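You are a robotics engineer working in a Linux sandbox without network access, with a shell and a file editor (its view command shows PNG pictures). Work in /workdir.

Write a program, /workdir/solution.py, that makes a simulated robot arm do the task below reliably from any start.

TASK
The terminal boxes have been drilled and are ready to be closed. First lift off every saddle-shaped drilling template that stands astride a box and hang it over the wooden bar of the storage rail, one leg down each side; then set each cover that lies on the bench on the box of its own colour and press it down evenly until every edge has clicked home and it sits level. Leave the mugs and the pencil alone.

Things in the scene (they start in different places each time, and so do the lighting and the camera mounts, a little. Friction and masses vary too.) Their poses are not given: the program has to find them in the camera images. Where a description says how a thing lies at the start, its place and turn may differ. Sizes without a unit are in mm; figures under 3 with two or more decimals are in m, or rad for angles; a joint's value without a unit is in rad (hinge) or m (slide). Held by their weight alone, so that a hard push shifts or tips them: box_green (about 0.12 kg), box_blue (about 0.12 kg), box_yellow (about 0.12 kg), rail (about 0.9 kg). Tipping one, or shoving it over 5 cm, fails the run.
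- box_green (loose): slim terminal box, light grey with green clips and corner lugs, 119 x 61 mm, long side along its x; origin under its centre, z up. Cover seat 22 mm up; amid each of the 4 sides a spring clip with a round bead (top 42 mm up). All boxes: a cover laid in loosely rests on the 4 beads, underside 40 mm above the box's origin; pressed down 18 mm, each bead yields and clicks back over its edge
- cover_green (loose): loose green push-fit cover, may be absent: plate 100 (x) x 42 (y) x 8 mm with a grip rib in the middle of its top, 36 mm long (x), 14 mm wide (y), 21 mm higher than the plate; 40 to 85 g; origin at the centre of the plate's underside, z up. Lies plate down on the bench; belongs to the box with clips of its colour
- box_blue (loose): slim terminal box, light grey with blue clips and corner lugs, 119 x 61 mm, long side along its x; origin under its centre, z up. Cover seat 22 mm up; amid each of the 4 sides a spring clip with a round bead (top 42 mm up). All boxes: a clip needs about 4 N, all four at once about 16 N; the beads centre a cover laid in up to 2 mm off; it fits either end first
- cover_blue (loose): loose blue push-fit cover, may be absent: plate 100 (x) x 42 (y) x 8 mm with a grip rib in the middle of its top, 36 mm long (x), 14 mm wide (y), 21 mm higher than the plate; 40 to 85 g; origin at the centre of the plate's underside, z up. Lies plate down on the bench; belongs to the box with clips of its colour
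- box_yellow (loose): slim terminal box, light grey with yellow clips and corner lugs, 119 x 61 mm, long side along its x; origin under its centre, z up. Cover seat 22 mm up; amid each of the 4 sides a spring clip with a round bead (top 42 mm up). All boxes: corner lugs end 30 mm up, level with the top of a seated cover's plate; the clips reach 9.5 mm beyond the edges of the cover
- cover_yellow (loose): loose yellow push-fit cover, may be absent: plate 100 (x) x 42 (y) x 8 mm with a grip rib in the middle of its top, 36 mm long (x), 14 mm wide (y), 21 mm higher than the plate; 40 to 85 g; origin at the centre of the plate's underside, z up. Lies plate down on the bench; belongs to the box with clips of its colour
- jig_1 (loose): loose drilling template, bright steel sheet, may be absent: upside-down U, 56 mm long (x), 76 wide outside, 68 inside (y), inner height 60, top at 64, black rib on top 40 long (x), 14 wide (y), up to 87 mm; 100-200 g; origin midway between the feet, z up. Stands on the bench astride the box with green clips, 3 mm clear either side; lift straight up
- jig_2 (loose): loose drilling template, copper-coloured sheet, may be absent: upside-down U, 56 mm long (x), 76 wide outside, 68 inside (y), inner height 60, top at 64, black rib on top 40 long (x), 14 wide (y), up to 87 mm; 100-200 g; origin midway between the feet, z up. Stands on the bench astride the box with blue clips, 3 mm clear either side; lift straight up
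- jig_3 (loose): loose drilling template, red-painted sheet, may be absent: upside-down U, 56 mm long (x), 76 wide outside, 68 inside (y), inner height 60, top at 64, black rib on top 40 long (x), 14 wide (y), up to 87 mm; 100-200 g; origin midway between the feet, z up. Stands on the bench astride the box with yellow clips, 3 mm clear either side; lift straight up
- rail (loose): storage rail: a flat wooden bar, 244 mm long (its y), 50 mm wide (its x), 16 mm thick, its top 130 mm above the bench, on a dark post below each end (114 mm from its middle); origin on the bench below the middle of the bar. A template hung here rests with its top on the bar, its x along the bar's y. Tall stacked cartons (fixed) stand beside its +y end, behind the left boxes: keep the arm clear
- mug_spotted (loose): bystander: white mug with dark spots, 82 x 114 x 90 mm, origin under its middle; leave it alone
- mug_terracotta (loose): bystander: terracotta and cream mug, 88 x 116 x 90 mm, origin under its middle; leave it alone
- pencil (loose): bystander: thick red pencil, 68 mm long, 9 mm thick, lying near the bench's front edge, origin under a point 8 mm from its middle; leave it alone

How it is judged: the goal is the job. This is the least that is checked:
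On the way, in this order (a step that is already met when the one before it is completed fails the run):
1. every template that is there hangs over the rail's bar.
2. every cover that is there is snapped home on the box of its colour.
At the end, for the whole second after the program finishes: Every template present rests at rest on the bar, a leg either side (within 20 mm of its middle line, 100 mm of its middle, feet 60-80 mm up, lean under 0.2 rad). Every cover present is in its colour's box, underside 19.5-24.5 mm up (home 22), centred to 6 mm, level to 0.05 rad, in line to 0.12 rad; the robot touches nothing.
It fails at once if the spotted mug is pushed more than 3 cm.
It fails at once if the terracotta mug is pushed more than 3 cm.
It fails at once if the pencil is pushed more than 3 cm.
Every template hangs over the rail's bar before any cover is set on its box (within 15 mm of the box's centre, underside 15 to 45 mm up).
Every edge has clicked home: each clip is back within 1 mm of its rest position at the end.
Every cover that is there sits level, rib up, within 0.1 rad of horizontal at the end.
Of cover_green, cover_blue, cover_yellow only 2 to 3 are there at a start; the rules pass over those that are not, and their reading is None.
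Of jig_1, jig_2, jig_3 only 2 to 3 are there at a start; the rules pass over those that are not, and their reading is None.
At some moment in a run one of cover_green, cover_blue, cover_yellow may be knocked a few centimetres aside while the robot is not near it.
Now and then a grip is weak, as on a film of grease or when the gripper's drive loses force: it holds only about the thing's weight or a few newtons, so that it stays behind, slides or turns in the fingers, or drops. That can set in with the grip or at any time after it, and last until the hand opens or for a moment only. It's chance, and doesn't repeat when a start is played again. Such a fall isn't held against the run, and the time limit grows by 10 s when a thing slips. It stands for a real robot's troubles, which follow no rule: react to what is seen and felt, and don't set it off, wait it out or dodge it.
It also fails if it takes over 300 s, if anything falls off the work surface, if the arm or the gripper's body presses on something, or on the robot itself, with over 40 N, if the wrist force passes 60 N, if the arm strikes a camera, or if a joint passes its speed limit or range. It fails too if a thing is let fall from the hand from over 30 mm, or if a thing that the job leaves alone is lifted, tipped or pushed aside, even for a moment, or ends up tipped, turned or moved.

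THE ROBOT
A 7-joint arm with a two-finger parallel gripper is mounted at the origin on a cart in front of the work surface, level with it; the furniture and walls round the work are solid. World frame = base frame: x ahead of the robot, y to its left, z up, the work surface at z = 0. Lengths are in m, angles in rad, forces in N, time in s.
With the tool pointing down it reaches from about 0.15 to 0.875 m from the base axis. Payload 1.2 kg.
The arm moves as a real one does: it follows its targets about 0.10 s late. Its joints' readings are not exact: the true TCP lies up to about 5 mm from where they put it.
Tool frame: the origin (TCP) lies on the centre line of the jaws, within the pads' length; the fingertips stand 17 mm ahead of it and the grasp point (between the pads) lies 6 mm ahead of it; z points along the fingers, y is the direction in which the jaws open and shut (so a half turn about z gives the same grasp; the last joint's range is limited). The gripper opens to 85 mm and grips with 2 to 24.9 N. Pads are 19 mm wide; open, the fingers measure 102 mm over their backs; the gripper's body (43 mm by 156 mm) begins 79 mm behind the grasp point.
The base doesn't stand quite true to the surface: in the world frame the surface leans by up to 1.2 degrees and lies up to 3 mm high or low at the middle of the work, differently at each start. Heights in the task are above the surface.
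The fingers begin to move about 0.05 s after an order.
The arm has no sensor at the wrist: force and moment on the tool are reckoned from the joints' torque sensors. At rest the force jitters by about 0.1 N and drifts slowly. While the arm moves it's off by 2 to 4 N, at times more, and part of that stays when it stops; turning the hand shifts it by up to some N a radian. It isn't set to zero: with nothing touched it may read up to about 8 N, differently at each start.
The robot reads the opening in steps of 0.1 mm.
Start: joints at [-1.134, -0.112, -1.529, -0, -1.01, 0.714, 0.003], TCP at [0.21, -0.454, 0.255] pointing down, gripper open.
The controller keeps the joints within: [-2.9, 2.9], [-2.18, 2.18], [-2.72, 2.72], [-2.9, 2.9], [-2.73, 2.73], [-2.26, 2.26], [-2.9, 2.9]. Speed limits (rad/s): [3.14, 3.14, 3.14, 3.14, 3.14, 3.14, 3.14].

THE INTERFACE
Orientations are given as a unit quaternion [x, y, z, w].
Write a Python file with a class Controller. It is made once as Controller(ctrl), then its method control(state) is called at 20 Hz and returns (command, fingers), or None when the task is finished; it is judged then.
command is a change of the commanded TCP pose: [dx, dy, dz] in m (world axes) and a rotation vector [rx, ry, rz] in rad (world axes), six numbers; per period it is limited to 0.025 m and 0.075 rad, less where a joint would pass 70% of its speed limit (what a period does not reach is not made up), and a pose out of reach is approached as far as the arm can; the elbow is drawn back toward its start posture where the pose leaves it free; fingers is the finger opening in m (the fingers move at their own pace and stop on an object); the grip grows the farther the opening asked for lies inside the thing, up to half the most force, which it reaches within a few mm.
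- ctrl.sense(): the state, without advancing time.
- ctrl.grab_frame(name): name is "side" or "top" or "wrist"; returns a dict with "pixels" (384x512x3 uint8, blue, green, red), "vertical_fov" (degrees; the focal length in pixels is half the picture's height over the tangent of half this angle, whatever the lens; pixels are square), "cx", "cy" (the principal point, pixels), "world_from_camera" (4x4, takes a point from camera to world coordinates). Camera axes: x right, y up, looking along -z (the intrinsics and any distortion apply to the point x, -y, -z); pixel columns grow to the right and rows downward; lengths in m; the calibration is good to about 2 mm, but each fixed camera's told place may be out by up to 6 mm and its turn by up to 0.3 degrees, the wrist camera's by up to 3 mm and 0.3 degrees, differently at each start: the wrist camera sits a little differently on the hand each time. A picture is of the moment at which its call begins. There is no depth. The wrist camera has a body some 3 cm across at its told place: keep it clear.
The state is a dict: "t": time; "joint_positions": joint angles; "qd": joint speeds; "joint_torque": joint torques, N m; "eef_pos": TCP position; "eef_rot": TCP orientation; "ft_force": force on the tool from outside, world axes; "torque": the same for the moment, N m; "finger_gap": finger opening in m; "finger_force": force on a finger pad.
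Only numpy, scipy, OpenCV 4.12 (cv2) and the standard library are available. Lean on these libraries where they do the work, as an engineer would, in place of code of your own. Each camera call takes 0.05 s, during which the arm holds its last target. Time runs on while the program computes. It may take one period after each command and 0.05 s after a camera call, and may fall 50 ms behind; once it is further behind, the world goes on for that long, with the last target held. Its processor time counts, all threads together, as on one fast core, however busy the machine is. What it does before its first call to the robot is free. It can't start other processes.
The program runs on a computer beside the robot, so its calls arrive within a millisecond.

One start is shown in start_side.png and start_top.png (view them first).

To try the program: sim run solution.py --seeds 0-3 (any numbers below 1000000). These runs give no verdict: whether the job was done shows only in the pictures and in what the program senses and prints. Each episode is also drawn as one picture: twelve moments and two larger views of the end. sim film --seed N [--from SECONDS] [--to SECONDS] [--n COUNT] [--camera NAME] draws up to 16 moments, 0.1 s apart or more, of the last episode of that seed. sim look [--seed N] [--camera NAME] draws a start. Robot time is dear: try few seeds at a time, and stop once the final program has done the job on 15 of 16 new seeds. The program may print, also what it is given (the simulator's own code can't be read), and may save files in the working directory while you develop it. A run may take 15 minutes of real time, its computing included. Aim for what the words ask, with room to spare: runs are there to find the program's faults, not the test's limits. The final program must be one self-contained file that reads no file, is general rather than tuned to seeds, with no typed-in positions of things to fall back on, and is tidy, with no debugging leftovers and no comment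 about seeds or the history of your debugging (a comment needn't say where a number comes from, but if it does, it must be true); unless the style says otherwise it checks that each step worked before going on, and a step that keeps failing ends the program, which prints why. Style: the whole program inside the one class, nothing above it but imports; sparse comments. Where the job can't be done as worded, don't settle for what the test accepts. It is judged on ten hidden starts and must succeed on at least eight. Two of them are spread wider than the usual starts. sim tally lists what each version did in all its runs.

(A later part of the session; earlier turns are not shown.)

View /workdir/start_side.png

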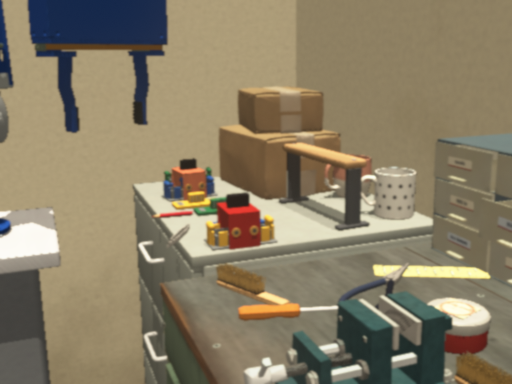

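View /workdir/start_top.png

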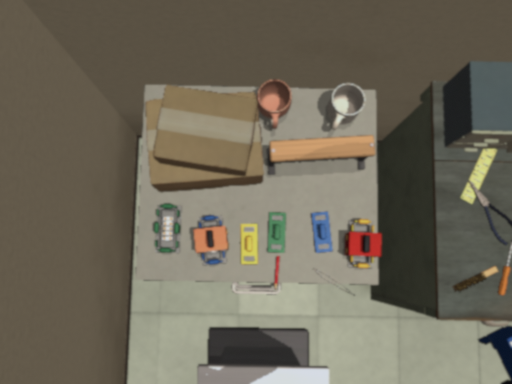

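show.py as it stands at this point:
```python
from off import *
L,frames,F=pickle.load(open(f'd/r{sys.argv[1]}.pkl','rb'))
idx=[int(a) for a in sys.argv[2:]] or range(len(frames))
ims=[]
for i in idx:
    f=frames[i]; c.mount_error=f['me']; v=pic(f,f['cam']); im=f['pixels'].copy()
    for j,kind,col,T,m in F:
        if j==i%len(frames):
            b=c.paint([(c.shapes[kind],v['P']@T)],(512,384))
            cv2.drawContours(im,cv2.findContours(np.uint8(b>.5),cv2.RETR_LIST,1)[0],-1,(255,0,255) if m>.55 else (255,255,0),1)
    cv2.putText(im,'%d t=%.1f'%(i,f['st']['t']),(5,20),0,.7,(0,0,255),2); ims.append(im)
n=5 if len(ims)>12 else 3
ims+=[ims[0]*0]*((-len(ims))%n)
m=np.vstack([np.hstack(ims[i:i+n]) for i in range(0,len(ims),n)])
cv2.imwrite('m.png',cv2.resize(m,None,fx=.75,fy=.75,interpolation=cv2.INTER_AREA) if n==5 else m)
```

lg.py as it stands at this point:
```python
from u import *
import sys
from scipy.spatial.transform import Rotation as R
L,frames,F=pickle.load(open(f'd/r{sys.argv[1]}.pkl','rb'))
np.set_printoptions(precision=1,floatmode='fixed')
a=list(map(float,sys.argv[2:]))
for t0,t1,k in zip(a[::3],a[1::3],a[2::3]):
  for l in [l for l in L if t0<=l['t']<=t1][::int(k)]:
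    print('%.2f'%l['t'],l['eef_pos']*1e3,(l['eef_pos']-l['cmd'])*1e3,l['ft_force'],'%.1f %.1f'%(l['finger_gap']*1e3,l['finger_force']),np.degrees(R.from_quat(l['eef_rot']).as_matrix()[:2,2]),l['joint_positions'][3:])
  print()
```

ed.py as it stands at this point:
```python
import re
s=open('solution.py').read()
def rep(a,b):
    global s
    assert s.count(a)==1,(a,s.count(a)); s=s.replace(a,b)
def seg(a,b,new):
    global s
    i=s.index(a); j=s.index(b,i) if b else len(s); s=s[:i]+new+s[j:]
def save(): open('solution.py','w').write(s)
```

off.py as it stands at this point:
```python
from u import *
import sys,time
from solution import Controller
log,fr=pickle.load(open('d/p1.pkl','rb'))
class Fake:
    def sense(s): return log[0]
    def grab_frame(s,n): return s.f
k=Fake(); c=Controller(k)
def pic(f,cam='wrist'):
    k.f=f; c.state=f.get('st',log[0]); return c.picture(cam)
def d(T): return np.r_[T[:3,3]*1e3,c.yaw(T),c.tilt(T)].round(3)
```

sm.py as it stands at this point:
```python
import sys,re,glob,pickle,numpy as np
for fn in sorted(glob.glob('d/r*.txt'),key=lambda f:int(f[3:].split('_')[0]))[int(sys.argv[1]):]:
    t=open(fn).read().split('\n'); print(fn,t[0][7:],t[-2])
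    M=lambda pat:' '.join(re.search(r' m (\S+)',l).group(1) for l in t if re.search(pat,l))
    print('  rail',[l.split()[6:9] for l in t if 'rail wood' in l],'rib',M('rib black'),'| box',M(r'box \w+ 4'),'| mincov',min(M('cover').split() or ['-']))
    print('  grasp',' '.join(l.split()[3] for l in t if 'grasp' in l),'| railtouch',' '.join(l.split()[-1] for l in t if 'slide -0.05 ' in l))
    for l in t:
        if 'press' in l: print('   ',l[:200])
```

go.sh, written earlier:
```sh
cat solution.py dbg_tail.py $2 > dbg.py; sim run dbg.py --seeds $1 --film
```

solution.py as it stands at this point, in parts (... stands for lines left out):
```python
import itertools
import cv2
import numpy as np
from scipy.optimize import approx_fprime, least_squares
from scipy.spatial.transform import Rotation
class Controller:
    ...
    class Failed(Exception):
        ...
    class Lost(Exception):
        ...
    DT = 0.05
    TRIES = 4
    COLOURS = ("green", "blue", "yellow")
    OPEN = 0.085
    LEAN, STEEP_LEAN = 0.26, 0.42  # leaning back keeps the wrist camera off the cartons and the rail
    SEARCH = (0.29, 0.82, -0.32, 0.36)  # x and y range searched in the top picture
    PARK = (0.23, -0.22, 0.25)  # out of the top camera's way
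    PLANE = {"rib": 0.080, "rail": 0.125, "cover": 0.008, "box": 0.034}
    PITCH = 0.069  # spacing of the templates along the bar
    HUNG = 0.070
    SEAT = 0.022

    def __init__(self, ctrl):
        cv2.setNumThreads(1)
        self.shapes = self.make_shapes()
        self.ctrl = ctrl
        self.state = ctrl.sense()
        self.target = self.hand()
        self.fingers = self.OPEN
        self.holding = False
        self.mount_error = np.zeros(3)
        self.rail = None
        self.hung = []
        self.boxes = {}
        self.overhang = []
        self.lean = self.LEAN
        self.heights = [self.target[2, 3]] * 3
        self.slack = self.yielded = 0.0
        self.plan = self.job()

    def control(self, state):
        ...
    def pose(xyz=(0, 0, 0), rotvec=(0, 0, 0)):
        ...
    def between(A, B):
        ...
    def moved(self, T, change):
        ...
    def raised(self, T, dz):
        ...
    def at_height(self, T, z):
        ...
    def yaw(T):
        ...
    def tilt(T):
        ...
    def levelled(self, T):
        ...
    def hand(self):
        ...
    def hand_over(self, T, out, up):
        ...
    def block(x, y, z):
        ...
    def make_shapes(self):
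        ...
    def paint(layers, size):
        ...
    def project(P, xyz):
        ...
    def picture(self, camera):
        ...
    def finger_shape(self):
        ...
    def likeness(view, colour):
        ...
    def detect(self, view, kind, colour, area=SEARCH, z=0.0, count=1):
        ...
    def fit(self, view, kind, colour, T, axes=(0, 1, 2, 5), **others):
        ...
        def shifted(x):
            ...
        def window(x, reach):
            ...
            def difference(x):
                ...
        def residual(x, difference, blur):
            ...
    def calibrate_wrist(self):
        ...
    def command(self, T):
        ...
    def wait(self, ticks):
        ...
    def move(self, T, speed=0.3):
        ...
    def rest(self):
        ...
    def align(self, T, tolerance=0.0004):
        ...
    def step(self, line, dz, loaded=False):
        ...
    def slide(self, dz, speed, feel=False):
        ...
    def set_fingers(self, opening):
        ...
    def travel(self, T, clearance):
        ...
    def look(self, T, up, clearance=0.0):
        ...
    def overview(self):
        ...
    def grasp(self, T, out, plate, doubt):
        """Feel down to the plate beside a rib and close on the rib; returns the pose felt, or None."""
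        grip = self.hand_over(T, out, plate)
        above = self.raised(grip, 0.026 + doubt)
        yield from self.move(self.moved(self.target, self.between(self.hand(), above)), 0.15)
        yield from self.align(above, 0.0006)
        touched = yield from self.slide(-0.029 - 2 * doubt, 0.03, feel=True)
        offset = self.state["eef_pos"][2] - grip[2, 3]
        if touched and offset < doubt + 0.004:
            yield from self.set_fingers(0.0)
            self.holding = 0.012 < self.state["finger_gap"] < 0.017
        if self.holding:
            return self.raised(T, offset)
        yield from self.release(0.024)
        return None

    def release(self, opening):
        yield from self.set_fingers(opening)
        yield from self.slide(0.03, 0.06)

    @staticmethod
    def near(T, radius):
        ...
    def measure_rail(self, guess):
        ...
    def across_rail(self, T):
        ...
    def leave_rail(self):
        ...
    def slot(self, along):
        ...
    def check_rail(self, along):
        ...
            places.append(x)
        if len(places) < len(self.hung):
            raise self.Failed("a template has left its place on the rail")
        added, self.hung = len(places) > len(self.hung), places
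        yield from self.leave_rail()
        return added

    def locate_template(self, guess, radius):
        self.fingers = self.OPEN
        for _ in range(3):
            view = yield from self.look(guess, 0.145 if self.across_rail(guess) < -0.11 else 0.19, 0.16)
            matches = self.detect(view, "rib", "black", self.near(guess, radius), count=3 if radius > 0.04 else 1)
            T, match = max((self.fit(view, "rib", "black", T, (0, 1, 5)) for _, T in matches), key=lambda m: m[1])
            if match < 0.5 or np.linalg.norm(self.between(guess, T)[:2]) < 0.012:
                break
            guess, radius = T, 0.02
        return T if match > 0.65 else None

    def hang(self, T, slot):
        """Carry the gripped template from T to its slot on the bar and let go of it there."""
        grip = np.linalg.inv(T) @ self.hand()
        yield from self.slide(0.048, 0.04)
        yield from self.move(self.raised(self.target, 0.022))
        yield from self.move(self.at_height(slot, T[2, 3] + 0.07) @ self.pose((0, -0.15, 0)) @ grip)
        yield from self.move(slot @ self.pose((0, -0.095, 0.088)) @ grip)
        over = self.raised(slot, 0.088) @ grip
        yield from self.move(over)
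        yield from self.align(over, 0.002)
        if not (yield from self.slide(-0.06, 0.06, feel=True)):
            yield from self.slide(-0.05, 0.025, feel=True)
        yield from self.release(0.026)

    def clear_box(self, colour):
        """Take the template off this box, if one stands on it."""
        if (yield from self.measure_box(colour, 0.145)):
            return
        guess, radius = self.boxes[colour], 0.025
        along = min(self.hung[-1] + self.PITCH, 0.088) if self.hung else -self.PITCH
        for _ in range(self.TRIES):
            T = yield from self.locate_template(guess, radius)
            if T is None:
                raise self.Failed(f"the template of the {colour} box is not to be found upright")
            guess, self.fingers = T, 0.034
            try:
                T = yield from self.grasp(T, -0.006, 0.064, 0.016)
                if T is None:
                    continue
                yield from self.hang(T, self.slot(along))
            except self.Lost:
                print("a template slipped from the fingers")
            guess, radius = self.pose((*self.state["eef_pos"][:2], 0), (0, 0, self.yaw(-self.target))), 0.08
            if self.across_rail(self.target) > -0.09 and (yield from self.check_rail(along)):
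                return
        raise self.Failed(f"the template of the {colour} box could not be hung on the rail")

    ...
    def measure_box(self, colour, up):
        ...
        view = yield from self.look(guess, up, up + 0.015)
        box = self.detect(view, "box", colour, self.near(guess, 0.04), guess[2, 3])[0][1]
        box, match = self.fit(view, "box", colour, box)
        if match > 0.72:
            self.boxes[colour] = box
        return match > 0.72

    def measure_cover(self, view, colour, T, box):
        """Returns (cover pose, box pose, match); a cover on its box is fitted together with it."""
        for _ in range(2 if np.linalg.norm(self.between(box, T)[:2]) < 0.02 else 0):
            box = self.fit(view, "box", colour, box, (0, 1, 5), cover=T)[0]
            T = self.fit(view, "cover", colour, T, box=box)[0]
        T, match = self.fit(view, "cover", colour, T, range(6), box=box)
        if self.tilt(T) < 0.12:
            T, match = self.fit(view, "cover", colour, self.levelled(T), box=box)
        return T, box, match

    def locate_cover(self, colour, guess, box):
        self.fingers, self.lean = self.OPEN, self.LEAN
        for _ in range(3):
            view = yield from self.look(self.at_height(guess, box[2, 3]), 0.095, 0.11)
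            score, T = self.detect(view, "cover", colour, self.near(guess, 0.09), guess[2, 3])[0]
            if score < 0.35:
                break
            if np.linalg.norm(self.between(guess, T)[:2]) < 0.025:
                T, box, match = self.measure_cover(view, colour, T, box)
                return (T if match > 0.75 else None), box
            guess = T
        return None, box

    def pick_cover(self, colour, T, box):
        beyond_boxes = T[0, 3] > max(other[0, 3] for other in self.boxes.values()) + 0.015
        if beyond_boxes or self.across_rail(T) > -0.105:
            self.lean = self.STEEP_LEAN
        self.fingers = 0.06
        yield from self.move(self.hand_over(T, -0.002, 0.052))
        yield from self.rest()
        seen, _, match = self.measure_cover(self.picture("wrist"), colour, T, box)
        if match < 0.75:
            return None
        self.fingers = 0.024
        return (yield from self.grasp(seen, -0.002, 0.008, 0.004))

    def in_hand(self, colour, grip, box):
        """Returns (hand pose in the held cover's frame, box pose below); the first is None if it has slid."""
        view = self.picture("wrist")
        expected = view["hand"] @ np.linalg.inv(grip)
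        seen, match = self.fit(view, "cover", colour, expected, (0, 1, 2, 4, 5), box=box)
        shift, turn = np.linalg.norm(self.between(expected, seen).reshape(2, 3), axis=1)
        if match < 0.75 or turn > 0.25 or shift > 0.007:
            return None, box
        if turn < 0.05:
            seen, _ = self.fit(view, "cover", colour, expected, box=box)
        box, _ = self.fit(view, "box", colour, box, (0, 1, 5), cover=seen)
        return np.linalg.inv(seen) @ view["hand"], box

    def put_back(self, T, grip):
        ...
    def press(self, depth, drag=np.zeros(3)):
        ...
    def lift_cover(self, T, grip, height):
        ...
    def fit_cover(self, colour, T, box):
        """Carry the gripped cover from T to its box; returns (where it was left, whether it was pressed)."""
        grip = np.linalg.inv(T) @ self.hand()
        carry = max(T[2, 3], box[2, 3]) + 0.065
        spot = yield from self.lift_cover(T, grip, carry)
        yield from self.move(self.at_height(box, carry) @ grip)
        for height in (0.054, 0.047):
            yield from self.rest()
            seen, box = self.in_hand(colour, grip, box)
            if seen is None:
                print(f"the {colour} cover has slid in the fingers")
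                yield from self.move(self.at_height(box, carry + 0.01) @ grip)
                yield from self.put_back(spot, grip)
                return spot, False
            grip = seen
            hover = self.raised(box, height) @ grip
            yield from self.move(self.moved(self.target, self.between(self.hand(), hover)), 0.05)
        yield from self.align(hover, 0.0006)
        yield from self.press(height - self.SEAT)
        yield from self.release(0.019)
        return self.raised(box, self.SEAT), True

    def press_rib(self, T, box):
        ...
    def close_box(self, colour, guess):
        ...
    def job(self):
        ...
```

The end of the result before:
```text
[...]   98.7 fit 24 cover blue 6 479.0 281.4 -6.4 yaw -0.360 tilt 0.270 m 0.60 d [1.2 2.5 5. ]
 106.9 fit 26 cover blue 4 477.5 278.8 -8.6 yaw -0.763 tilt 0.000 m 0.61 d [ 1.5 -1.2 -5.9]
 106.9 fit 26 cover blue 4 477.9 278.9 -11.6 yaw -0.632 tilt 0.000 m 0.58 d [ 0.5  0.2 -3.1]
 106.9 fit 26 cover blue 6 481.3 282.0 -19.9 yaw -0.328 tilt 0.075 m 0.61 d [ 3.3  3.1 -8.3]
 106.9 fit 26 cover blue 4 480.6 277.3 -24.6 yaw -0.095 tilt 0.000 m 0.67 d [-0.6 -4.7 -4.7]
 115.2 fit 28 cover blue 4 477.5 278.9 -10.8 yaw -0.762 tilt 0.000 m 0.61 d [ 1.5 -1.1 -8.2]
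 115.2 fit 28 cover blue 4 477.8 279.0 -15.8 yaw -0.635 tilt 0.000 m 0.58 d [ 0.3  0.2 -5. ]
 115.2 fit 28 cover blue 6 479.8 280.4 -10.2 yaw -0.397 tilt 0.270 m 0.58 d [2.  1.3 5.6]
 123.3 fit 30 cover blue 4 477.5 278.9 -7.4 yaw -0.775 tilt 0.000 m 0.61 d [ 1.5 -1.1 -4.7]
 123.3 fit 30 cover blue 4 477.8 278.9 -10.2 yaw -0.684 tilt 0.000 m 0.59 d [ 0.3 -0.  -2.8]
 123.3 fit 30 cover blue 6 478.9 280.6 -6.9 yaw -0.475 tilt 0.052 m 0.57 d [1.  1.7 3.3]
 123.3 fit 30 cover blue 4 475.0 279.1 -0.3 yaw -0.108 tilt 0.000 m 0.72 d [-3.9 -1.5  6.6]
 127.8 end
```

```bash
cd /workdir; python3 show.py 9_326 11 12 -2; cp m.png a.png; python3 show.py 10_811 9 15 17 18 19 -1; python3 -c "
import cv2,numpy as np;cv2.imwrite('m.png',np.vstack([cv2.imread('a.png'),cv2.imread('m.png')]))"; python3 lg.py 9_326 10.1 11.2 2;
```

View /workdir/m.png

```text
10.10 [ 492.0 -195.6   81.9] [ 3.7 -0.8  3.3] [3.6 1.2 7.5] 26.0 2.2 [14.8 -2.0] [ 0.1 -0.8  0.3 -0.3]
10.20 [ 491.9 -195.5   81.9] [ 3.6 -0.6  3.3] [ 4.7 -1.0  5.5] 14.0 13.9 [14.8 -2.1] [ 0.1 -0.8  0.3 -0.3]
10.30 [ 490.9 -196.6   81.9] [ 2.6 -1.7  3.3] [ 4.7 -0.0  6.3] 14.0 16.8 [14.7 -2.0] [ 0.1 -0.8  0.3 -0.3]
10.40 [ 490.4 -196.5   81.9] [ 2.1 -1.7  2.5] [ 5.0 -0.6  5.3] 14.0 16.7 [14.7 -2.0] [ 0.1 -0.8  0.3 -0.3]
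10.50 [ 488.8 -196.2   82.0] [ 0.3 -1.3  1.5] [ 5.1 -0.5  4.1] 14.0 16.6 [14.4 -1.9] [ 0.1 -0.8  0.3 -0.3]
10.60 [ 486.9 -195.7   82.3] [-2.3 -0.6  0.6] [ 5.0 -0.5  2.3] 14.0 16.7 [14.1 -1.8] [ 0.1 -0.8  0.3 -0.3]
10.70 [ 487.2 -196.3   83.5] [-3.0 -0.9  0.5] [ 4.3 -0.3  1.5] 14.0 16.7 [14.1 -1.8] [ 0.1 -0.8  0.3 -0.3]
10.80 [ 489.9 -198.0   86.9] [ 0.1 -2.9  2.1] [5.0 0.2 2.5] 16.6 0.0 [14.4 -2.0] [ 0.1 -0.8  0.3 -0.3]
10.90 [ 489.7 -198.3   88.9] [ 0.5 -3.7  1.1] [ 5.5 -0.8  2.0] 14.2 0.0 [14.4 -2.0] [ 0.1 -0.8  0.3 -0.3]
11.00 [ 488.7 -198.3   91.3] [-1.0 -3.8 -0.4] [5.0 0.2 1.2] 13.9 12.4 [14.3 -2.0] [ 0.1 -0.8  0.3 -0.3]
11.10 [ 489.5 -198.9   95.5] [-0.6 -4.6 -0.2] [ 5.3 -0.3  0.4] 13.9 12.4 [14.4 -2.1] [ 0.1 -0.8  0.3 -0.3]
11.20 [ 490.3 -198.5  100.0] [ 0.4 -4.6  0.4] [ 5.0  1.1 -0.2] 13.9 12.4 [14.5 -2.2] [ 0.1 -0.8  0.3 -0.3]
```

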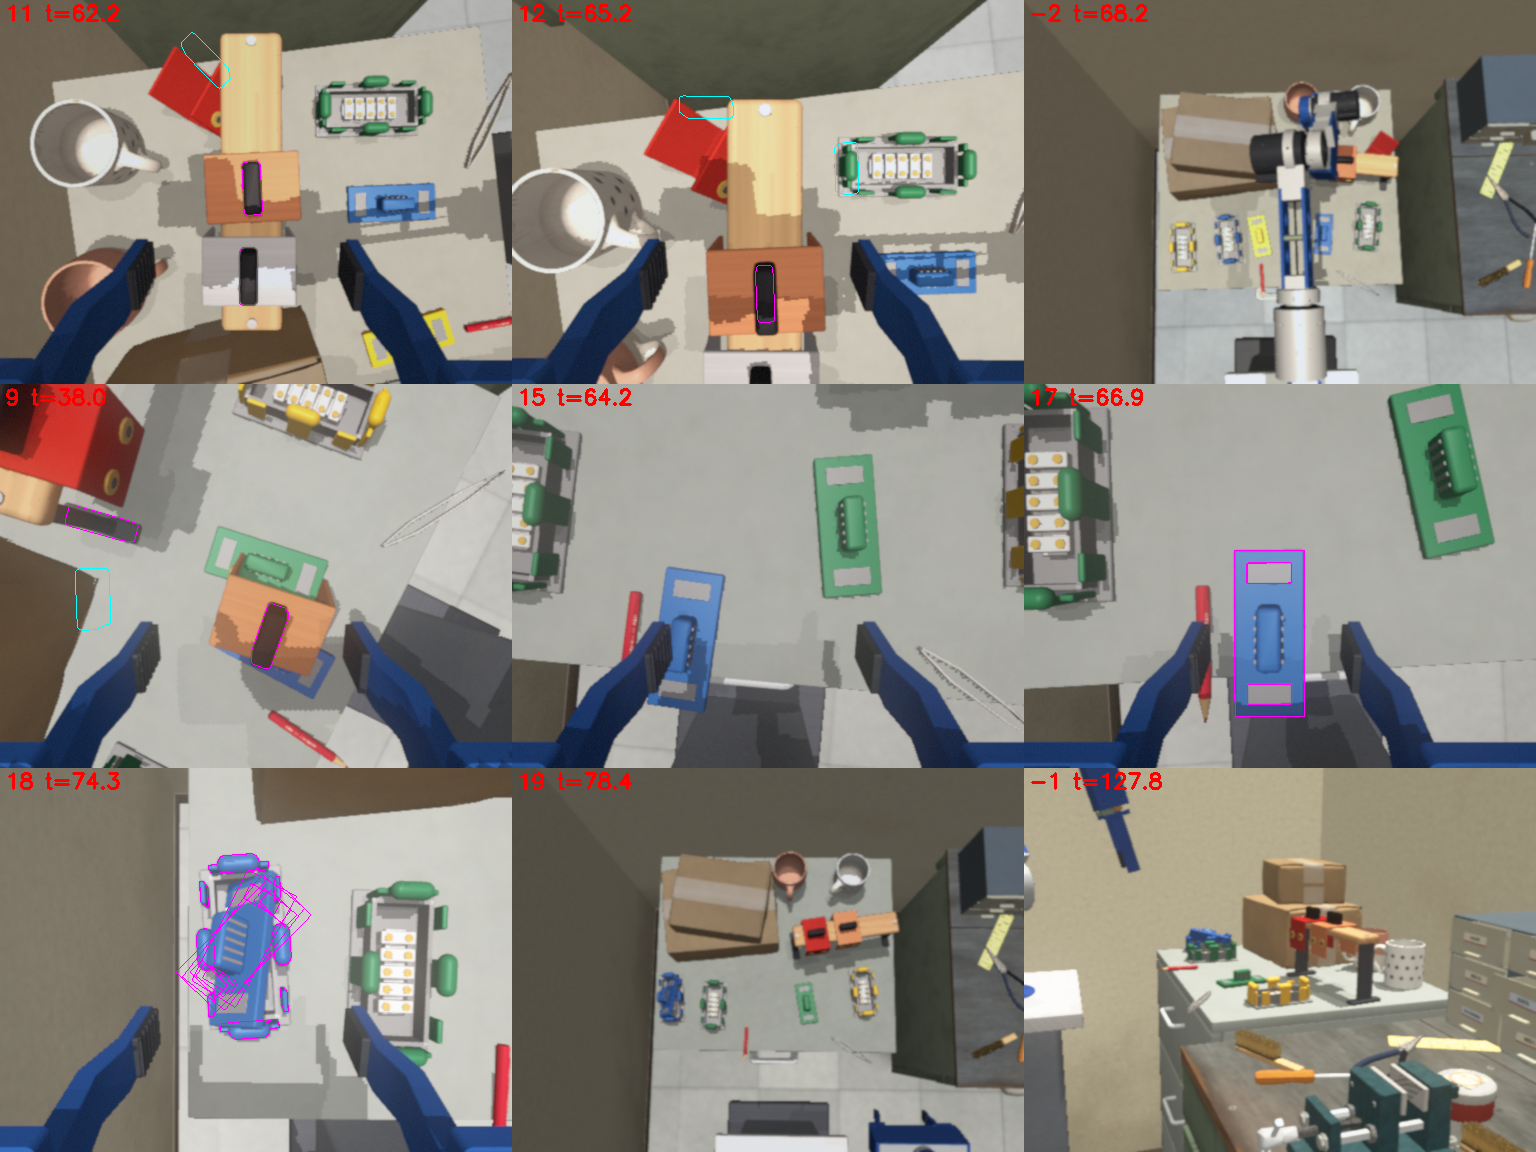

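```bash
cd /workdir; cat > e8.py <<'E'
from ed import *
seg("    def locate_template","    def hang(",'''    def locate_template(self, guess, radius):
        """Pose of the upright template near guess and in front of the rail, or None."""
        self.fingers = self.OPEN
        for _ in range(3):
            view = yield from self.look(guess, 0.145 if self.across_rail(guess) < -0.11 else 0.19, 0.16)
            found = self.detect(view, "rib", "black", self.near(guess, radius), count=4 if radius > 0.04 else 1)
            fits = [self.fit(view, "rib", "black", T, (0, 1, 5)) for _, T in found if self.across_rail(T) < -0.06]
            T, match = max(fits, key=lambda fit: fit[1], default=(None, 0))
            if match < 0.5 or np.linalg.norm(self.between(guess, T)[:2]) < 0.012:
                break
            guess, radius = T, 0.02
        return T if match > 0.65 else None

''')
rep("""self.yaw(-self.target))), 0.08""","""self.yaw(-self.target))), 0.1""")
import ed
ed.s=ed.s.replace("0.088)) @ grip","0.084)) @ grip").replace("self.raised(slot, 0.088)","self.raised(slot, 0.084)")
seg("    def measure_cover","    def locate_cover",'''    def measure_cover(self, view, colour, guess, box):
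        """Returns (cover pose, box pose, match); a cover on its box is fitted together with it."""
        on_box = np.linalg.norm(self.between(box, guess)[:2]) < 0.025
        T, match = self.fit(view, "cover", colour, guess, range(6), box=box)
        if match < 0.88:  # it may have fallen on something and lie higher, or aslant
            starts = [self.at_height(self.levelled(guess), box[2, 3] + 0.035)]
            if on_box:
                starts.append(self.pose(starts[0][:3, 3], (0, 0, self.yaw(box))))
            fits = [self.fit(view, "cover", colour, start @ self.pose(rotvec=(roll, 0, 0)), range(6), box=box)
                    for start in starts for roll in (-0.6, 0, 0.6)]
            T, match = max(fits + [(T, match)], key=lambda fit: fit[1])
        for _ in range(2 * int(on_box)):
            box = self.fit(view, "box", colour, box, (0, 1, 5), cover=T)[0]
            T, match = self.fit(view, "cover", colour, T, range(6), box=box)
        if self.tilt(T) < 0.1:
            T, match = self.fit(view, "cover", colour, self.levelled(T), box=box)
        return T, box, match

''')
seg("    def pick_cover","    def in_hand",'''    def pick_cover(self, colour, T, box):
        beyond_boxes = T[0, 3] > max(other[0, 3] for other in self.boxes.values()) + 0.015
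        if beyond_boxes or self.across_rail(T) > -0.105:
            self.lean = self.STEEP_LEAN
        self.fingers = 0.06
        yield from self.move(self.hand_over(self.levelled(T), -0.002, 0.052))
        yield from self.rest()
        T, _, match = self.measure_cover(self.picture("wrist"), colour, T, box)
        if match < 0.8:
            return None
        if self.tilt(T) > self.MAX_TILT:  # the hand cannot follow that far: let the jaws right the rib
            rib = self.pose((0, 0, 0.02))
            righting = self.between(T, self.levelled(T))[3:] * (1 - self.MAX_TILT / self.tilt(T))
            T = self.moved(T @ rib, np.r_[0, 0, 0, righting]) @ np.linalg.inv(rib)
            self.fingers = 0.034
            return (yield from self.grasp(T, -0.002, 0.008, 0.01))
        self.fingers = 0.024
        return (yield from self.grasp(T, -0.002, 0.008, 0.004))

''')
rep("    HUNG = 0.070\n","    MAX_TILT = 0.45  # steepest that the hand follows a tilted cover\n    HUNG = 0.070\n")
seg("        touched = yield from self.slide(-0.029","    def release",'''        touched = yield from self.slide(-0.029 - 2 * doubt, 0.03, feel=True)
        offset = self.state["eef_pos"][2] - grip[2, 3]
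        opening = self.fingers
        if touched and offset < doubt + 0.004:
            yield from self.set_fingers(0.0)
            self.holding = 0.012 < self.state["finger_gap"] < 0.017
        if self.holding:
            return self.raised(T, offset)
        yield from self.release(opening)
        return None

''')
save()
E
python3 e8.py; cat > t5.py <<'E'
from off import *
L,frames,F=pickle.load(open('d/r10_811.pkl','rb'))
f=frames[18]; c.mount_error=f['me']; v=pic(f); box=[x[3] for x in F if x[0]==14][0]
s,T=c.detect(v,'cover','blue',c.near(box,.09),box[2,3])[0]; t=time.process_time()
T,b,m=c.measure_cover(v,'blue',T,box); print(s,d(T),d(b),m,time.process_time()-t)
E
python3 t5.py; sed -i '/^PLAN/,$d' inj2.py; cat >> inj2.py <<'E'
PLAN={(False,1):lambda s:s.held==55,(False,3):lambda s:s.held==75}
E
sh go.sh 9 inj2.py; f=$(ls -t d/r*.txt|head -1); grep -v "box.* 3 " $f | awk '$1>45'| cut -c1-120
```

```text
0.44065338 [474.756 276.663  27.011  -0.118   0.814] [476.897 279.22   -2.677   0.063   0.   ] 0.9290655 1.266590514
seed 9: ran (127.32 s, 5.17 s of it while the program computed)
  peaks (forces smoothed over 0.04 s; joint_speed as a share of its limit): {'wrist_N': 8.72, 'joint_speed': 0.5}
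  printed:
    the blue cover has slid in the fingers
    the blue cover slipped from the fingers
    the blue cover has slid in the fingers
    stopped after 126 s: the blue cover could not be snapped home
    log 11_910 minforce 0.0
seed 9 drawn, picture: /workdir/pics/film_18_9.png
1 run
  45.6 fit 9 rib black 3 620.9 -69.3 67.9 yaw -1.413 tilt 0.000 m 0.87 d [-0.1  0.5  0. ]
  45.6 fit 9 rib black 3 633.2 -137.6 67.9 yaw -1.424 tilt 0.000 m 0.90 d [0.1 0.5 0. ]
  49.6 fit 10 box yellow 4 499.3 -197.9 0.9 yaw 0.098 tilt 0.000 m 0.91 d [-0.7  0.1  0.9]
  52.3 fit 11 box green 4 460.8 173.1 -1.2 yaw -0.041 tilt 0.000 m 0.87 d [-0.2 -0.3 -0.2]
  53.4 fit 12 box blue 4 476.7 278.9 -2.7 yaw 0.062 tilt 0.000 m 0.91 d [ 0.7  0.9 -2.7]
  57.0 fit 14 cover blue 6 380.0 49.1 -1.1 yaw 0.018 tilt 0.016 m 0.98 d [ 0.  -0.9 -1.1]
  57.0 fit 14 cover blue 4 380.0 49.2 -1.2 yaw 0.018 tilt 0.000 m 0.98 d [-0.   0.1 -0. ]
  58.4 fit 15 cover blue 6 379.5 49.5 -0.9 yaw 0.020 tilt 0.065 m 0.96 d [-0.6  0.3  0.3]
  58.4 fit 15 cover blue 4 379.7 49.5 0.8 yaw 0.018 tilt 0.000 m 0.96 d [0.2 0.1 1.7]
  61.1 slide -0.037 True [382.5  49.7  26.8]
  61.4 grasp dz -0.9 0.013965
  64.1 DROP [0.47691528 0.27330047 0.09711131]
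  64.4 fit 16 cover blue 5 479.0 276.5 96.5 yaw 0.238 tilt 0.703 m 0.73 d [ 2.4 -0.6 26.4]
  65.7 fit 17 cover blue 6 479.4 279.9 -9.8 yaw -0.757 tilt 0.170 m 0.59 d [-0.1  0.4 -7.2]
  65.7 fit 17 cover blue 6 477.2 278.3 1.5 yaw -0.769 tilt 0.779 m 0.61 d [ -2.3  -1.2 -30.8]
  65.7 fit 17 cover blue 6 479.6 279.7 -1.8 yaw -0.786 tilt 0.322 m 0.59 d [  0.1   0.2 -34.1]
  65.7 fit 17 cover blue 6 482.6 280.4 41.3 yaw -0.706 tilt 0.910 m 0.58 d [3.  0.9 9. ]
  65.7 fit 17 cover blue 6 474.8 275.9 27.1 yaw -0.130 tilt 0.845 m 0.93 d [-4.7 -3.6 -5.2]
  65.7 fit 17 cover blue 6 474.8 275.9 27.3 yaw -0.131 tilt 0.845 m 0.93 d [-4.7 -3.6 -5. ]
  65.7 fit 17 cover blue 6 478.6 282.0 35.0 yaw -0.107 tilt 0.767 m 0.75 d [-0.9  2.6  2.7]
  65.7 fit 17 cover blue 6 474.8 275.9 27.0 yaw -0.131 tilt 0.842 m 0.93 d [ 0.   0.  -0.3]
  65.7 fit 17 cover blue 6 474.8 275.9 27.1 yaw -0.131 tilt 0.843 m 0.93 d [-0.  -0.   0.1]
  67.4 fit 18 cover blue 6 474.8 276.2 27.1 yaw -0.133 tilt 0.834 m 0.92 d [-0.1  0.4  0. ]
  67.4 fit 18 cover blue 6 474.8 276.3 27.2 yaw -0.131 tilt 0.841 m 0.93 d [0.  0.1 0.1]
  67.4 fit 18 cover blue 6 474.8 276.3 27.4 yaw -0.131 tilt 0.843 m 0.93 d [ 0.  -0.   0.2]
  70.0 slide -0.049 True [482.5 295.4  60.6]
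  70.3 grasp dz 13.2 0.014175
  73.3 fit 19 cover blue 5 476.9 267.9 90.3 yaw 0.107 tilt 0.136 m 0.91 d [  0.1  -9.  -15.4]
  76.8 slide -0.084 True [467.  278.5  73.4]
  79.5 fit 20 cover blue 6 472.9 266.1 13.6 yaw -0.859 tilt 0.283 m 0.55 d [  0.9  -2.4 -22.3]
  79.5 fit 20 cover blue 6 473.3 266.7 10.0 yaw -0.849 tilt 0.272 m 0.55 d [  1.3  -1.8 -22.3]
  79.5 fit 20 cover blue 6 472.6 267.5 28.5 yaw -0.881 tilt 0.373 m 0.55 d [ 0.5 -1.1 -3.8]
  79.5 fit 20 cover blue 6 474.2 270.3 42.8 yaw -0.811 tilt 0.727 m 0.56 d [ 2.2  1.8 10.4]
  79.5 fit 20 cover blue 6 470.6 267.0 58.0 yaw -0.074 tilt 0.917 m 0.69 d [-1.4 -1.5 25.7]
  79.5 fit 20 cover blue 6 471.1 267.7 58.1 yaw -0.052 tilt 0.868 m 0.70 d [-0.9 -0.8 25.8]
  79.5 fit 20 cover blue 6 472.4 273.1 67.0 yaw -0.063 tilt 0.788 m 0.63 d [ 0.4  4.5 34.7]
  79.5 fit 20 cover blue 6 464.9 265.3 33.4 yaw -0.116 tilt 0.906 m 0.90 d [ -6.2  -2.4 -24.7]
  79.5 fit 20 cover blue 6 464.3 265.4 28.6 yaw -0.111 tilt 0.860 m 0.93 d [-0.6  0.1 -4.8]
  81.9 fit 21 cover blue 6 464.3 266.0 29.2 yaw -0.112 tilt 0.854 m 0.92 d [-0.   0.6  0.6]
  81.9 fit 21 cover blue 6 464.3 266.0 29.1 yaw -0.111 tilt 0.858 m 0.92 d [-0.  -0.  -0.1]
  81.9 fit 21 cover blue 6 464.3 266.0 29.2 yaw -0.111 tilt 0.856 m 0.93 d [0. 0. 0.]
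  86.4 slide -0.049 True [474.4 282.4  65.8]
  87.7 grasp None 0.03402
  89.4 fit 22 cover blue 6 473.6 265.8 6.3 yaw -0.764 tilt 0.232 m 0.57 d [  1.3   0.4 -22.3]
  89.4 fit 22 cover blue 6 472.4 265.2 4.8 yaw -0.739 tilt 0.334 m 0.57 d [  0.1  -0.2 -27.5]
  89.4 fit 22 cover blue 6 471.3 264.3 16.9 yaw -0.774 tilt 0.489 m 0.57 d [ -1.   -1.1 -15.4]
  89.4 fit 22 cover blue 6 474.1 268.0 36.8 yaw -0.697 tilt 0.850 m 0.58 d [1.8 2.6 4.4]
  89.4 fit 22 cover blue 6 463.9 263.5 34.9 yaw -0.112 tilt 0.924 m 0.90 d [-8.4 -1.9  2.5]
  89.4 fit 22 cover blue 6 469.6 265.4 54.6 yaw -0.013 tilt 0.887 m 0.70 d [-2.7 -0.  22.3]
  89.4 fit 22 cover blue 6 471.2 271.0 63.3 yaw -0.017 tilt 0.976 m 0.65 d [-1.1  5.6 31. ]
  89.4 fit 22 cover blue 6 463.6 263.6 29.3 yaw -0.111 tilt 0.888 m 0.92 d [-0.3  0.2 -5.6]
  89.4 fit 22 cover blue 6 463.6 263.6 29.3 yaw -0.110 tilt 0.890 m 0.92 d [0.  0.  0.1]
  91.5 fit 23 cover blue 6 463.3 264.2 29.3 yaw -0.110 tilt 0.884 m 0.92 d [-0.3  0.6 -0.1]
  91.5 fit 23 cover blue 6 463.3 264.2 29.3 yaw -0.110 tilt 0.891 m 0.92 d [ 0. -0.  0.]
  91.5 fit 23 cover blue 6 463.3 264.2 29.3 yaw -0.110 tilt 0.891 m 0.92 d [ 0. -0.  0.]
  94.3 slide -0.049 True [472.3 281.8  62.8]
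  95.7 grasp None 0.03402
  97.6 fit 24 cover blue 6 463.9 262.8 28.6 yaw -0.072 tilt 0.831 m 0.92 d [ 0.3 -6.8 -0.7]
  97.6 fit 24 cover blue 6 463.9 262.7 29.3 yaw -0.074 tilt 0.838 m 0.93 d [ 0.  -0.1  0.7]
  97.6 fit 24 cover blue 6 463.9 262.7 28.4 yaw -0.074 tilt 0.834 m 0.92 d [-0.  -0.  -0.9]
  99.1 fit 25 cover blue 6 463.7 263.3 29.0 yaw -0.073 tilt 0.836 m 0.92 d [-0.2  0.6  0.6]
  99.1 fit 25 cover blue 6 463.7 263.3 28.9 yaw -0.072 tilt 0.835 m 0.93 d [ 0.   0.1 -0. ]
  99.1 fit 25 cover blue 6 463.7 263.3 28.9 yaw -0.073 tilt 0.835 m 0.93 d [-0. -0. -0.]
 101.9 slide -0.049 True [472.4 280.6  62.4]
 103.3 grasp None 0.03402
 105.0 fit 26 cover blue 6 474.5 265.4 11.2 yaw -0.731 tilt 0.417 m 0.58 d [  2.6   0.7 -17.1]
 105.0 fit 26 cover blue 6 472.2 264.9 -3.5 yaw -0.728 tilt 0.324 m 0.59 d [  0.3   0.2 -35.8]
 105.0 fit 26 cover blue 6 472.1 264.6 9.4 yaw -0.755 tilt 0.378 m 0.59 d [  0.2  -0.1 -22.9]
 105.0 fit 26 cover blue 6 474.0 267.0 44.4 yaw -0.694 tilt 0.885 m 0.57 d [ 2.1  2.3 12.1]
 105.0 fit 26 cover blue 6 464.6 262.4 34.2 yaw -0.075 tilt 0.873 m 0.91 d [-7.3 -2.3  1.9]
 105.0 fit 26 cover blue 6 469.9 263.5 54.0 yaw -0.006 tilt 0.854 m 0.74 d [-2.  -1.2 21.7]
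 105.0 fit 26 cover blue 6 471.0 268.7 62.0 yaw -0.011 tilt 0.955 m 0.69 d [-0.9  4.  29.7]
 105.0 fit 26 cover blue 6 464.5 262.7 29.0 yaw -0.068 tilt 0.829 m 0.93 d [-0.2  0.4 -5.2]
 105.0 fit 26 cover blue 6 464.5 262.8 28.5 yaw -0.068 tilt 0.824 m 0.93 d [-0.   0.  -0.5]
 107.0 fit 27 cover blue 6 464.2 263.4 28.7 yaw -0.068 tilt 0.821 m 0.92 d [-0.3  0.6  0.2]
 107.0 fit 27 cover blue 6 464.2 263.4 28.6 yaw -0.067 tilt 0.821 m 0.93 d [-0.   0.  -0.1]
 107.0 fit 27 cover blue 6 464.2 263.4 28.6 yaw -0.067 tilt 0.821 m 0.93 d [-0.  0. -0.]
 109.8 slide -0.049 True [472.8 280.5  62.4]
 111.2 grasp None 0.03402
 113.0 fit 28 cover blue 6 464.8 262.8 28.4 yaw -0.065 tilt 0.822 m 0.93 d [ 2.4 -7.9 -0.1]
 113.0 fit 28 cover blue 6 464.8 262.8 28.4 yaw -0.065 tilt 0.822 m 0.93 d [-0. -0.  0.]
 113.0 fit 28 cover blue 6 464.8 262.8 28.4 yaw -0.065 tilt 0.822 m 0.93 d [0. 0. 0.]
 114.3 fit 29 cover blue 6 464.6 263.5 28.7 yaw -0.065 tilt 0.821 m 0.92 d [-0.2  0.6  0.3]
 114.3 fit 29 cover blue 6 464.5 263.5 28.5 yaw -0.065 tilt 0.820 m 0.93 d [-0.1  0.  -0.2]
 114.3 fit 29 cover blue 6 464.5 263.5 28.5 yaw -0.065 tilt 0.820 m 0.93 d [ 0. -0. -0.]
 117.2 slide -0.049 True [473.1 280.5  62.4]
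 118.6 grasp None 0.03402
 120.3 fit 30 cover blue 6 465.2 262.9 28.5 yaw -0.065 tilt 0.820 m 0.93 d [ 2.4 -8.   0.1]
 120.3 fit 30 cover blue 6 465.2 262.8 28.5 yaw -0.065 tilt 0.820 m 0.93 d [-0. -0. -0.]
 120.3 fit 30 cover blue 6 465.2 262.8 28.5 yaw -0.065 tilt 0.820 m 0.93 d [-0. -0. -0.]
 121.7 fit 31 cover blue 6 465.0 263.4 28.9 yaw -0.066 tilt 0.824 m 0.92 d [-0.2  0.5  0.3]
 121.7 fit 31 cover blue 6 464.9 263.5 28.5 yaw -0.064 tilt 0.823 m 0.93 d [-0.1  0.1 -0.4]
 121.7 fit 31 cover blue 6 465.0 263.5 28.7 yaw -0.064 tilt 0.823 m 0.93 d [ 0.  -0.   0.1]
 124.5 slide -0.049 True [473.5 280.6  62.4]
 125.9 grasp None 0.03402
 125.9 end
```

```bash
cd /workdir; cat > e9.py <<'E'
from ed import *
rep("""        shift, turn = np.linalg.norm(self.between(expected, seen).reshape(2, 3), axis=1)
        if match < 0.75 or turn > 0.25 or shift > 0.007:""","""        change = self.between(expected, seen)
        turn = np.linalg.norm(change[3:])
        if match < 0.8 or turn > 0.25 or abs(change[:3] @ expected[:3, 0]) > 0.008 or change[2] < -0.016:""")
rep("""        spot = yield from self.lift_cover(T, grip, carry)
""","""        spot = self.spots.setdefault(colour, (yield from self.lift_cover(T, grip, carry)))
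""")
rep("self.boxes = {}\n","self.boxes = {}\n        self.spots = {}\n")
save()
E
python3 e9.py; mv d/r* old/; sh go.sh 100-107; python3 sm.py 0 | cut -c1-170
```

```text
seed 100: ran (97.48 s, 1.43 s of it while the program computed)
  peaks (forces smoothed over 0.04 s; joint_speed as a share of its limit): {'wrist_N': 19.27, 'joint_speed': 0.52}
  printed:
    done after 96 s
    log 0_389 minforce 13.2
seed 101: ran (120.75 s, 1.75 s of it while the program computed)
  peaks (forces smoothed over 0.04 s; joint_speed as a share of its limit): {'wrist_N': 14.54, 'joint_speed': 0.5}
  printed:
    a template slipped from the fingers
    done after 119 s
    log 3_1067 minforce 0.0
seed 102: ran (119.38 s, 2.68 s of it while the program computed)
  peaks (forces smoothed over 0.04 s; joint_speed as a share of its limit): {'wrist_N': 19.39, 'joint_speed': 0.54}
  printed:
    done after 118 s
    log 2_475 minforce 12.4
seed 103: ran (104.45 s, 1.35 s of it while the program computed)
  peaks (forces smoothed over 0.04 s; joint_speed as a share of its limit): {'wrist_N': 20.37, 'joint_speed': 0.54}
  printed:
    done after 103 s
    log 1_613 minforce 12.5
seed 104: ran (124.94 s, 1.94 s of it while the program computed)
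  peaks (forces smoothed over 0.04 s; joint_speed as a share of its limit): {'wrist_N': 19.19, 'joint_speed': 0.52}
  printed:
    a template slipped from the fingers
    done after 124 s
    log 6_586 minforce 0.0
seed 105: ran (101.01 s, 1.81 s of it while the program computed)
  peaks (forces smoothed over 0.04 s; joint_speed as a share of its limit): {'wrist_N': 21.07, 'joint_speed': 0.49}
  printed:
    done after 100 s
    log 4_622 minforce 9.2
seed 106: ran (111.33 s, 2.08 s of it while the program computed)
  peaks (forces smoothed over 0.04 s; joint_speed as a share of its limit): {'wrist_N': 24.42, 'joint_speed': 0.51}
  printed:
    the yellow cover is not home yet
    done after 110 s
    log 7_509 minforce 10.3
seed 107: ran (96.87 s, 1.42 s of it while the program computed)
  peaks (forces smoothed over 0.04 s; joint_speed as a share of its limit): {'wrist_N': 19.23, 'joint_speed': 0.51}
  printed:
    done after 95 s
    log 5_1122 minforce 12.6
seed 100 drawn, picture: /workdir/pics/film_26_100.png
seed 101 drawn, picture: /workdir/pics/film_26_101.png
seed 102 drawn, picture: /workdir/pics/film_26_102.png
seed 103 drawn, picture: /workdir/pics/film_26_103.png
seed 104 drawn, picture: /workdir/pics/film_26_104.png
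seed 105 drawn, picture: /workdir/pics/film_26_105.png
seed 106 drawn, picture: /workdir/pics/film_26_106.png
seed 107 drawn, picture: /workdir/pics/film_26_107.png
8 run
d/r0_389.txt mount [-1.24 -0.87  0.47]   96.1 end
  rail [['678.1', '-110.5', '-4.9']] rib 0.90 0.91 0.91 0.91 0.89 | box 0.51 0.88 0.49 0.90 0.90 0.88 | mincov 0.90
  grasp -1.6 -1.2 1.2 0.6 | railtouch 149.7] 149.9]
      70.5 press 73:0 72:-0 72:-1 71:0 69:0 67:0 66:4 66:8 65:11 65:12 64:12 61:2 57:3 55:3 52:1 48:4 48:11 48:14 48:12 48:18 48:18 48:16 48:11 48:10 48:8 48:4
      92.2 press 71:0 71:-0 69:-0 67:-1 66:2 66:4 65:10 65:11 64:12 63:10 60:2 57:1 54:1 49:-4 48:2 48:9 48:9 48:12 47:15 47:17 47:17 47:15 47:10 47:9 47:7 47:4
d/r1_613.txt mount [-0.81  0.82  0.26]  103.0 end
  rail [['638.0', '-136.6', '-5.6']] rib 0.87 0.88 0.87 0.89 0.87 0.89 | box 0.53 0.52 0.91 0.90 0.88 0.91 | mincov 0.89
  grasp -5.7 -4.9 1.3 1.3 | railtouch ] ]
      80.5 press 70:0 70:0 68:0 66:0 64:0 63:3 62:6 62:11 61:13 61:13 59:9 55:2 52:2 50:3 46:-0 44:6 44:9 44:12 44:11 44:16 44:18 44:17 44:13 44:9 44:9 44:6
      99.1 press 68:0 67:-0 67:-0 65:-0 63:-0 62:1 61:5 61:8 60:8 58:2 54:1 53:4 52:12 52:13 52:17 51:16 49:14 47:7 46:14 46:17 44:4 43:13 43:13 43:10 43:7 43:5
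d/r2_475.txt mount [ 1.56 -0.9  -2.98]  117.9 end
  rail [['643.0', '-122.9', '-5.9']] rib 0.90 0.88 0.90 0.87 0.86 | box 0.88 0.55 0.54 0.89 0.93 0.92 | mincov 0.87
  grasp -1.8 -0.6 0.6 0.9 0.7 | railtouch 151.7] 147.7]
      73.9 press 75:0 73:0 71:0 69:2 68:1 67:4 67:6 66:11 66:13 66:13 65:15 63:9 59:4 55:7 52:5 49:6 48:12 48:14 48:14 48:17 48:17 48:15 48:13 48:10 48:8 48:6 48:4
      89.5 press 73:0 72:0 70:-0 69:0 67:0 66:2 66:4 65:9 65:10 65:12 64:12 64:12 63:10 59:4 54:6 49:5 47:7 47:11 47:11 47:12 47:14 47:16 47:17 47:15 47:14 47:9 47:8 47:8
     113.5 press 69:0 69:0 68:1 66:1 63:1 61:1 61:4 61:9 60:11 60:12 60:13 59:13 58:9 54:4 50:7 45:5 43:8 43:12 43:13 42:14 42:16 42:18 42:15 43:12 43:7 43:8 43:6 43:5
d/r3_1067.txt mount [-0.87 -0.4   0.92]  119.3 end
  rail [['650.2', '-130.7', '-4.1']] rib 0.87 0.86 0.24 0.18 0.87 0.85 0.87 0.89 0.82 0.88 0.89 0.87 | box 0.54 0.54 0.51 0.92 0.93 0.88 | mincov 0.79
  grasp -3.4 -3.4 -6.7 -8.2 1.5 1.2 | railtouch 151.9] ] 152.3]
      97.9 press 67:0 67:1 65:0 63:1 62:1 61:5 60:9 60:14 59:15 59:14 57:10 53:4 51:4 48:3 44:2 42:9 42:17 42:16 42:15 42:12 42:9 42:8 42:4
     115.4 press 70:0 69:0 67:1 66:1 64:1 64:5 63:7 63:11 63:14 63:15 63:16 62:14 58:5 52:3 45:23 45:7 45:7 45:4
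d/r4_622.txt mount [0.89 1.98 0.37]   99.6 end
  rail [['629.8', '-137.8', '-1.6']] rib 0.88 0.90 0.88 0.89 0.90 | box 0.89 0.53 0.54 0.90 0.93 0.93 | mincov 0.83
  grasp 1.6 1.6 0.4 0.4 | railtouch 153.9] 157.2]
      76.2 press 76:0 75:0 73:0 71:0 70:-1 69:2 68:5 68:9 68:12 67:13 65:3 59:3 59:17 59:20 59:19 59:22 56:6 50:8 50:13 50:16 50:17 50:19 50:16 50:13 50:11 50:12 50:9 50:
      96.2 press 77:0 76:-0 74:0 72:1 70:1 70:6 69:11 69:14 68:15 67:13 65:5 61:3 59:3 56:1 51:4 51:14 51:16 51:17 51:16 51:14 51:9 51:7 51:5
d/r5_1122.txt mount [ 0.42  0.09 -1.55]   95.5 end
  rail [['629.0', '-136.0', '-2.3']] rib 0.87 0.84 0.86 0.85 0.89 | box 0.92 0.53 0.54 0.94 0.92 0.94 | mincov 0.95
  grasp -1.8 -2.7 0.6 0.5 | railtouch 151.2] 151.5]
      71.2 press 73:0 71:1 69:1 67:1 66:1 65:4 64:6 64:12 63:13 63:12 61:7 57:4 55:4 52:3 48:-2 46:10 46:11 46:12 46:12 46:17 46:18 46:15 46:12 46:9 46:8 46:5
      91.9 press 73:0 73:-0 71:0 69:1 68:0 66:2 66:5 65:9 65:11 65:12 65:12 64:13 64:12 64:12 61:8 57:5 52:9 47:15 47:14 47:14 47:9 47:5 47:4
d/r6_586.txt mount [-0.9  -1.27  0.19]  123.5 end
  rail [['673.0', '-136.1', '-4.1']] rib 0.89 0.86 0.91 0.92 0.82 0.39 0.40 0.86 0.91 | box 0.52 0.92 0.53 0.91 0.92 0.90 | mincov 0.89
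  grasp -3.7 1.3 1.3 0.9 0.4 -0.2 | railtouch 152.1] 148.1]
      82.8 press 75:0 74:1 72:0 71:1 69:0 68:4 68:8 68:12 67:13 66:13 64:6 60:4 58:4 55:1 51:3 50:8 50:11 50:9 50:14 50:17 50:17 50:15 50:10 50:9 50:9 50:4
     102.5 press 75:0 74:0 72:1 70:1 69:0 68:3 68:7 67:10 67:12 67:13 67:13 66:14 65:12 61:6 56:7 52:7 49:10 49:12 49:12 49:14 49:16 49:17 49:16 49:13 49:9 49:7 49:7 49:5
     119.7 press 70:0 69:-0 67:-0 66:-0 64:0 63:4 63:7 63:12 62:13 62:13 60:11 56:4 53:5 50:1 46:4 45:9 45:10 45:9 45:13 45:16 45:19 45:17 45:14 45:10 45:10 45:7 45:5
d/r7_509.txt mount [ 0.88 -0.11  1.06]  109.9 end
  rail [['670.3', '-123.5', '-0.1']] rib 0.88 0.87 0.88 0.87 0.85 | box 0.85 0.52 0.46 0.89 0.90 0.89 | mincov 0.83
  grasp -2.6 -0.9 1.9 1.0 | railtouch 151.1] 150.2]
      80.1 press 73:0 72:1 71:1 71:1 69:-0 67:1 67:5 66:9 66:12 66:14 65:13 65:12 61:4 56:2 50:1 49:3 49:6 49:5 49:7 48:9 48:11 48:13 48:14 48:17 48:18 48:16 48:13 48:10 
      97.8 press 73:0 72:0 71:0 69:0 67:0 66:1 65:3 64:4 64:7 63:7 60:2 58:5 55:8 55:14 55:14 55:16 55:17 55:16 54:17 54:18 54:20 54:22 54:25 54:26 54:22 54:18 54:15 54:1
     106.5 press 88:0 88:-0 86:0 84:0 83:-0 81:0 79:1 79:5 78:7 78:9 78:8 78:6 78:6 78:9 78:12 78:14 77:9 73:1 67:3 67:11 67:15 67:15 67:16 67:19 67:18 67:14 67:11 67:11
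```

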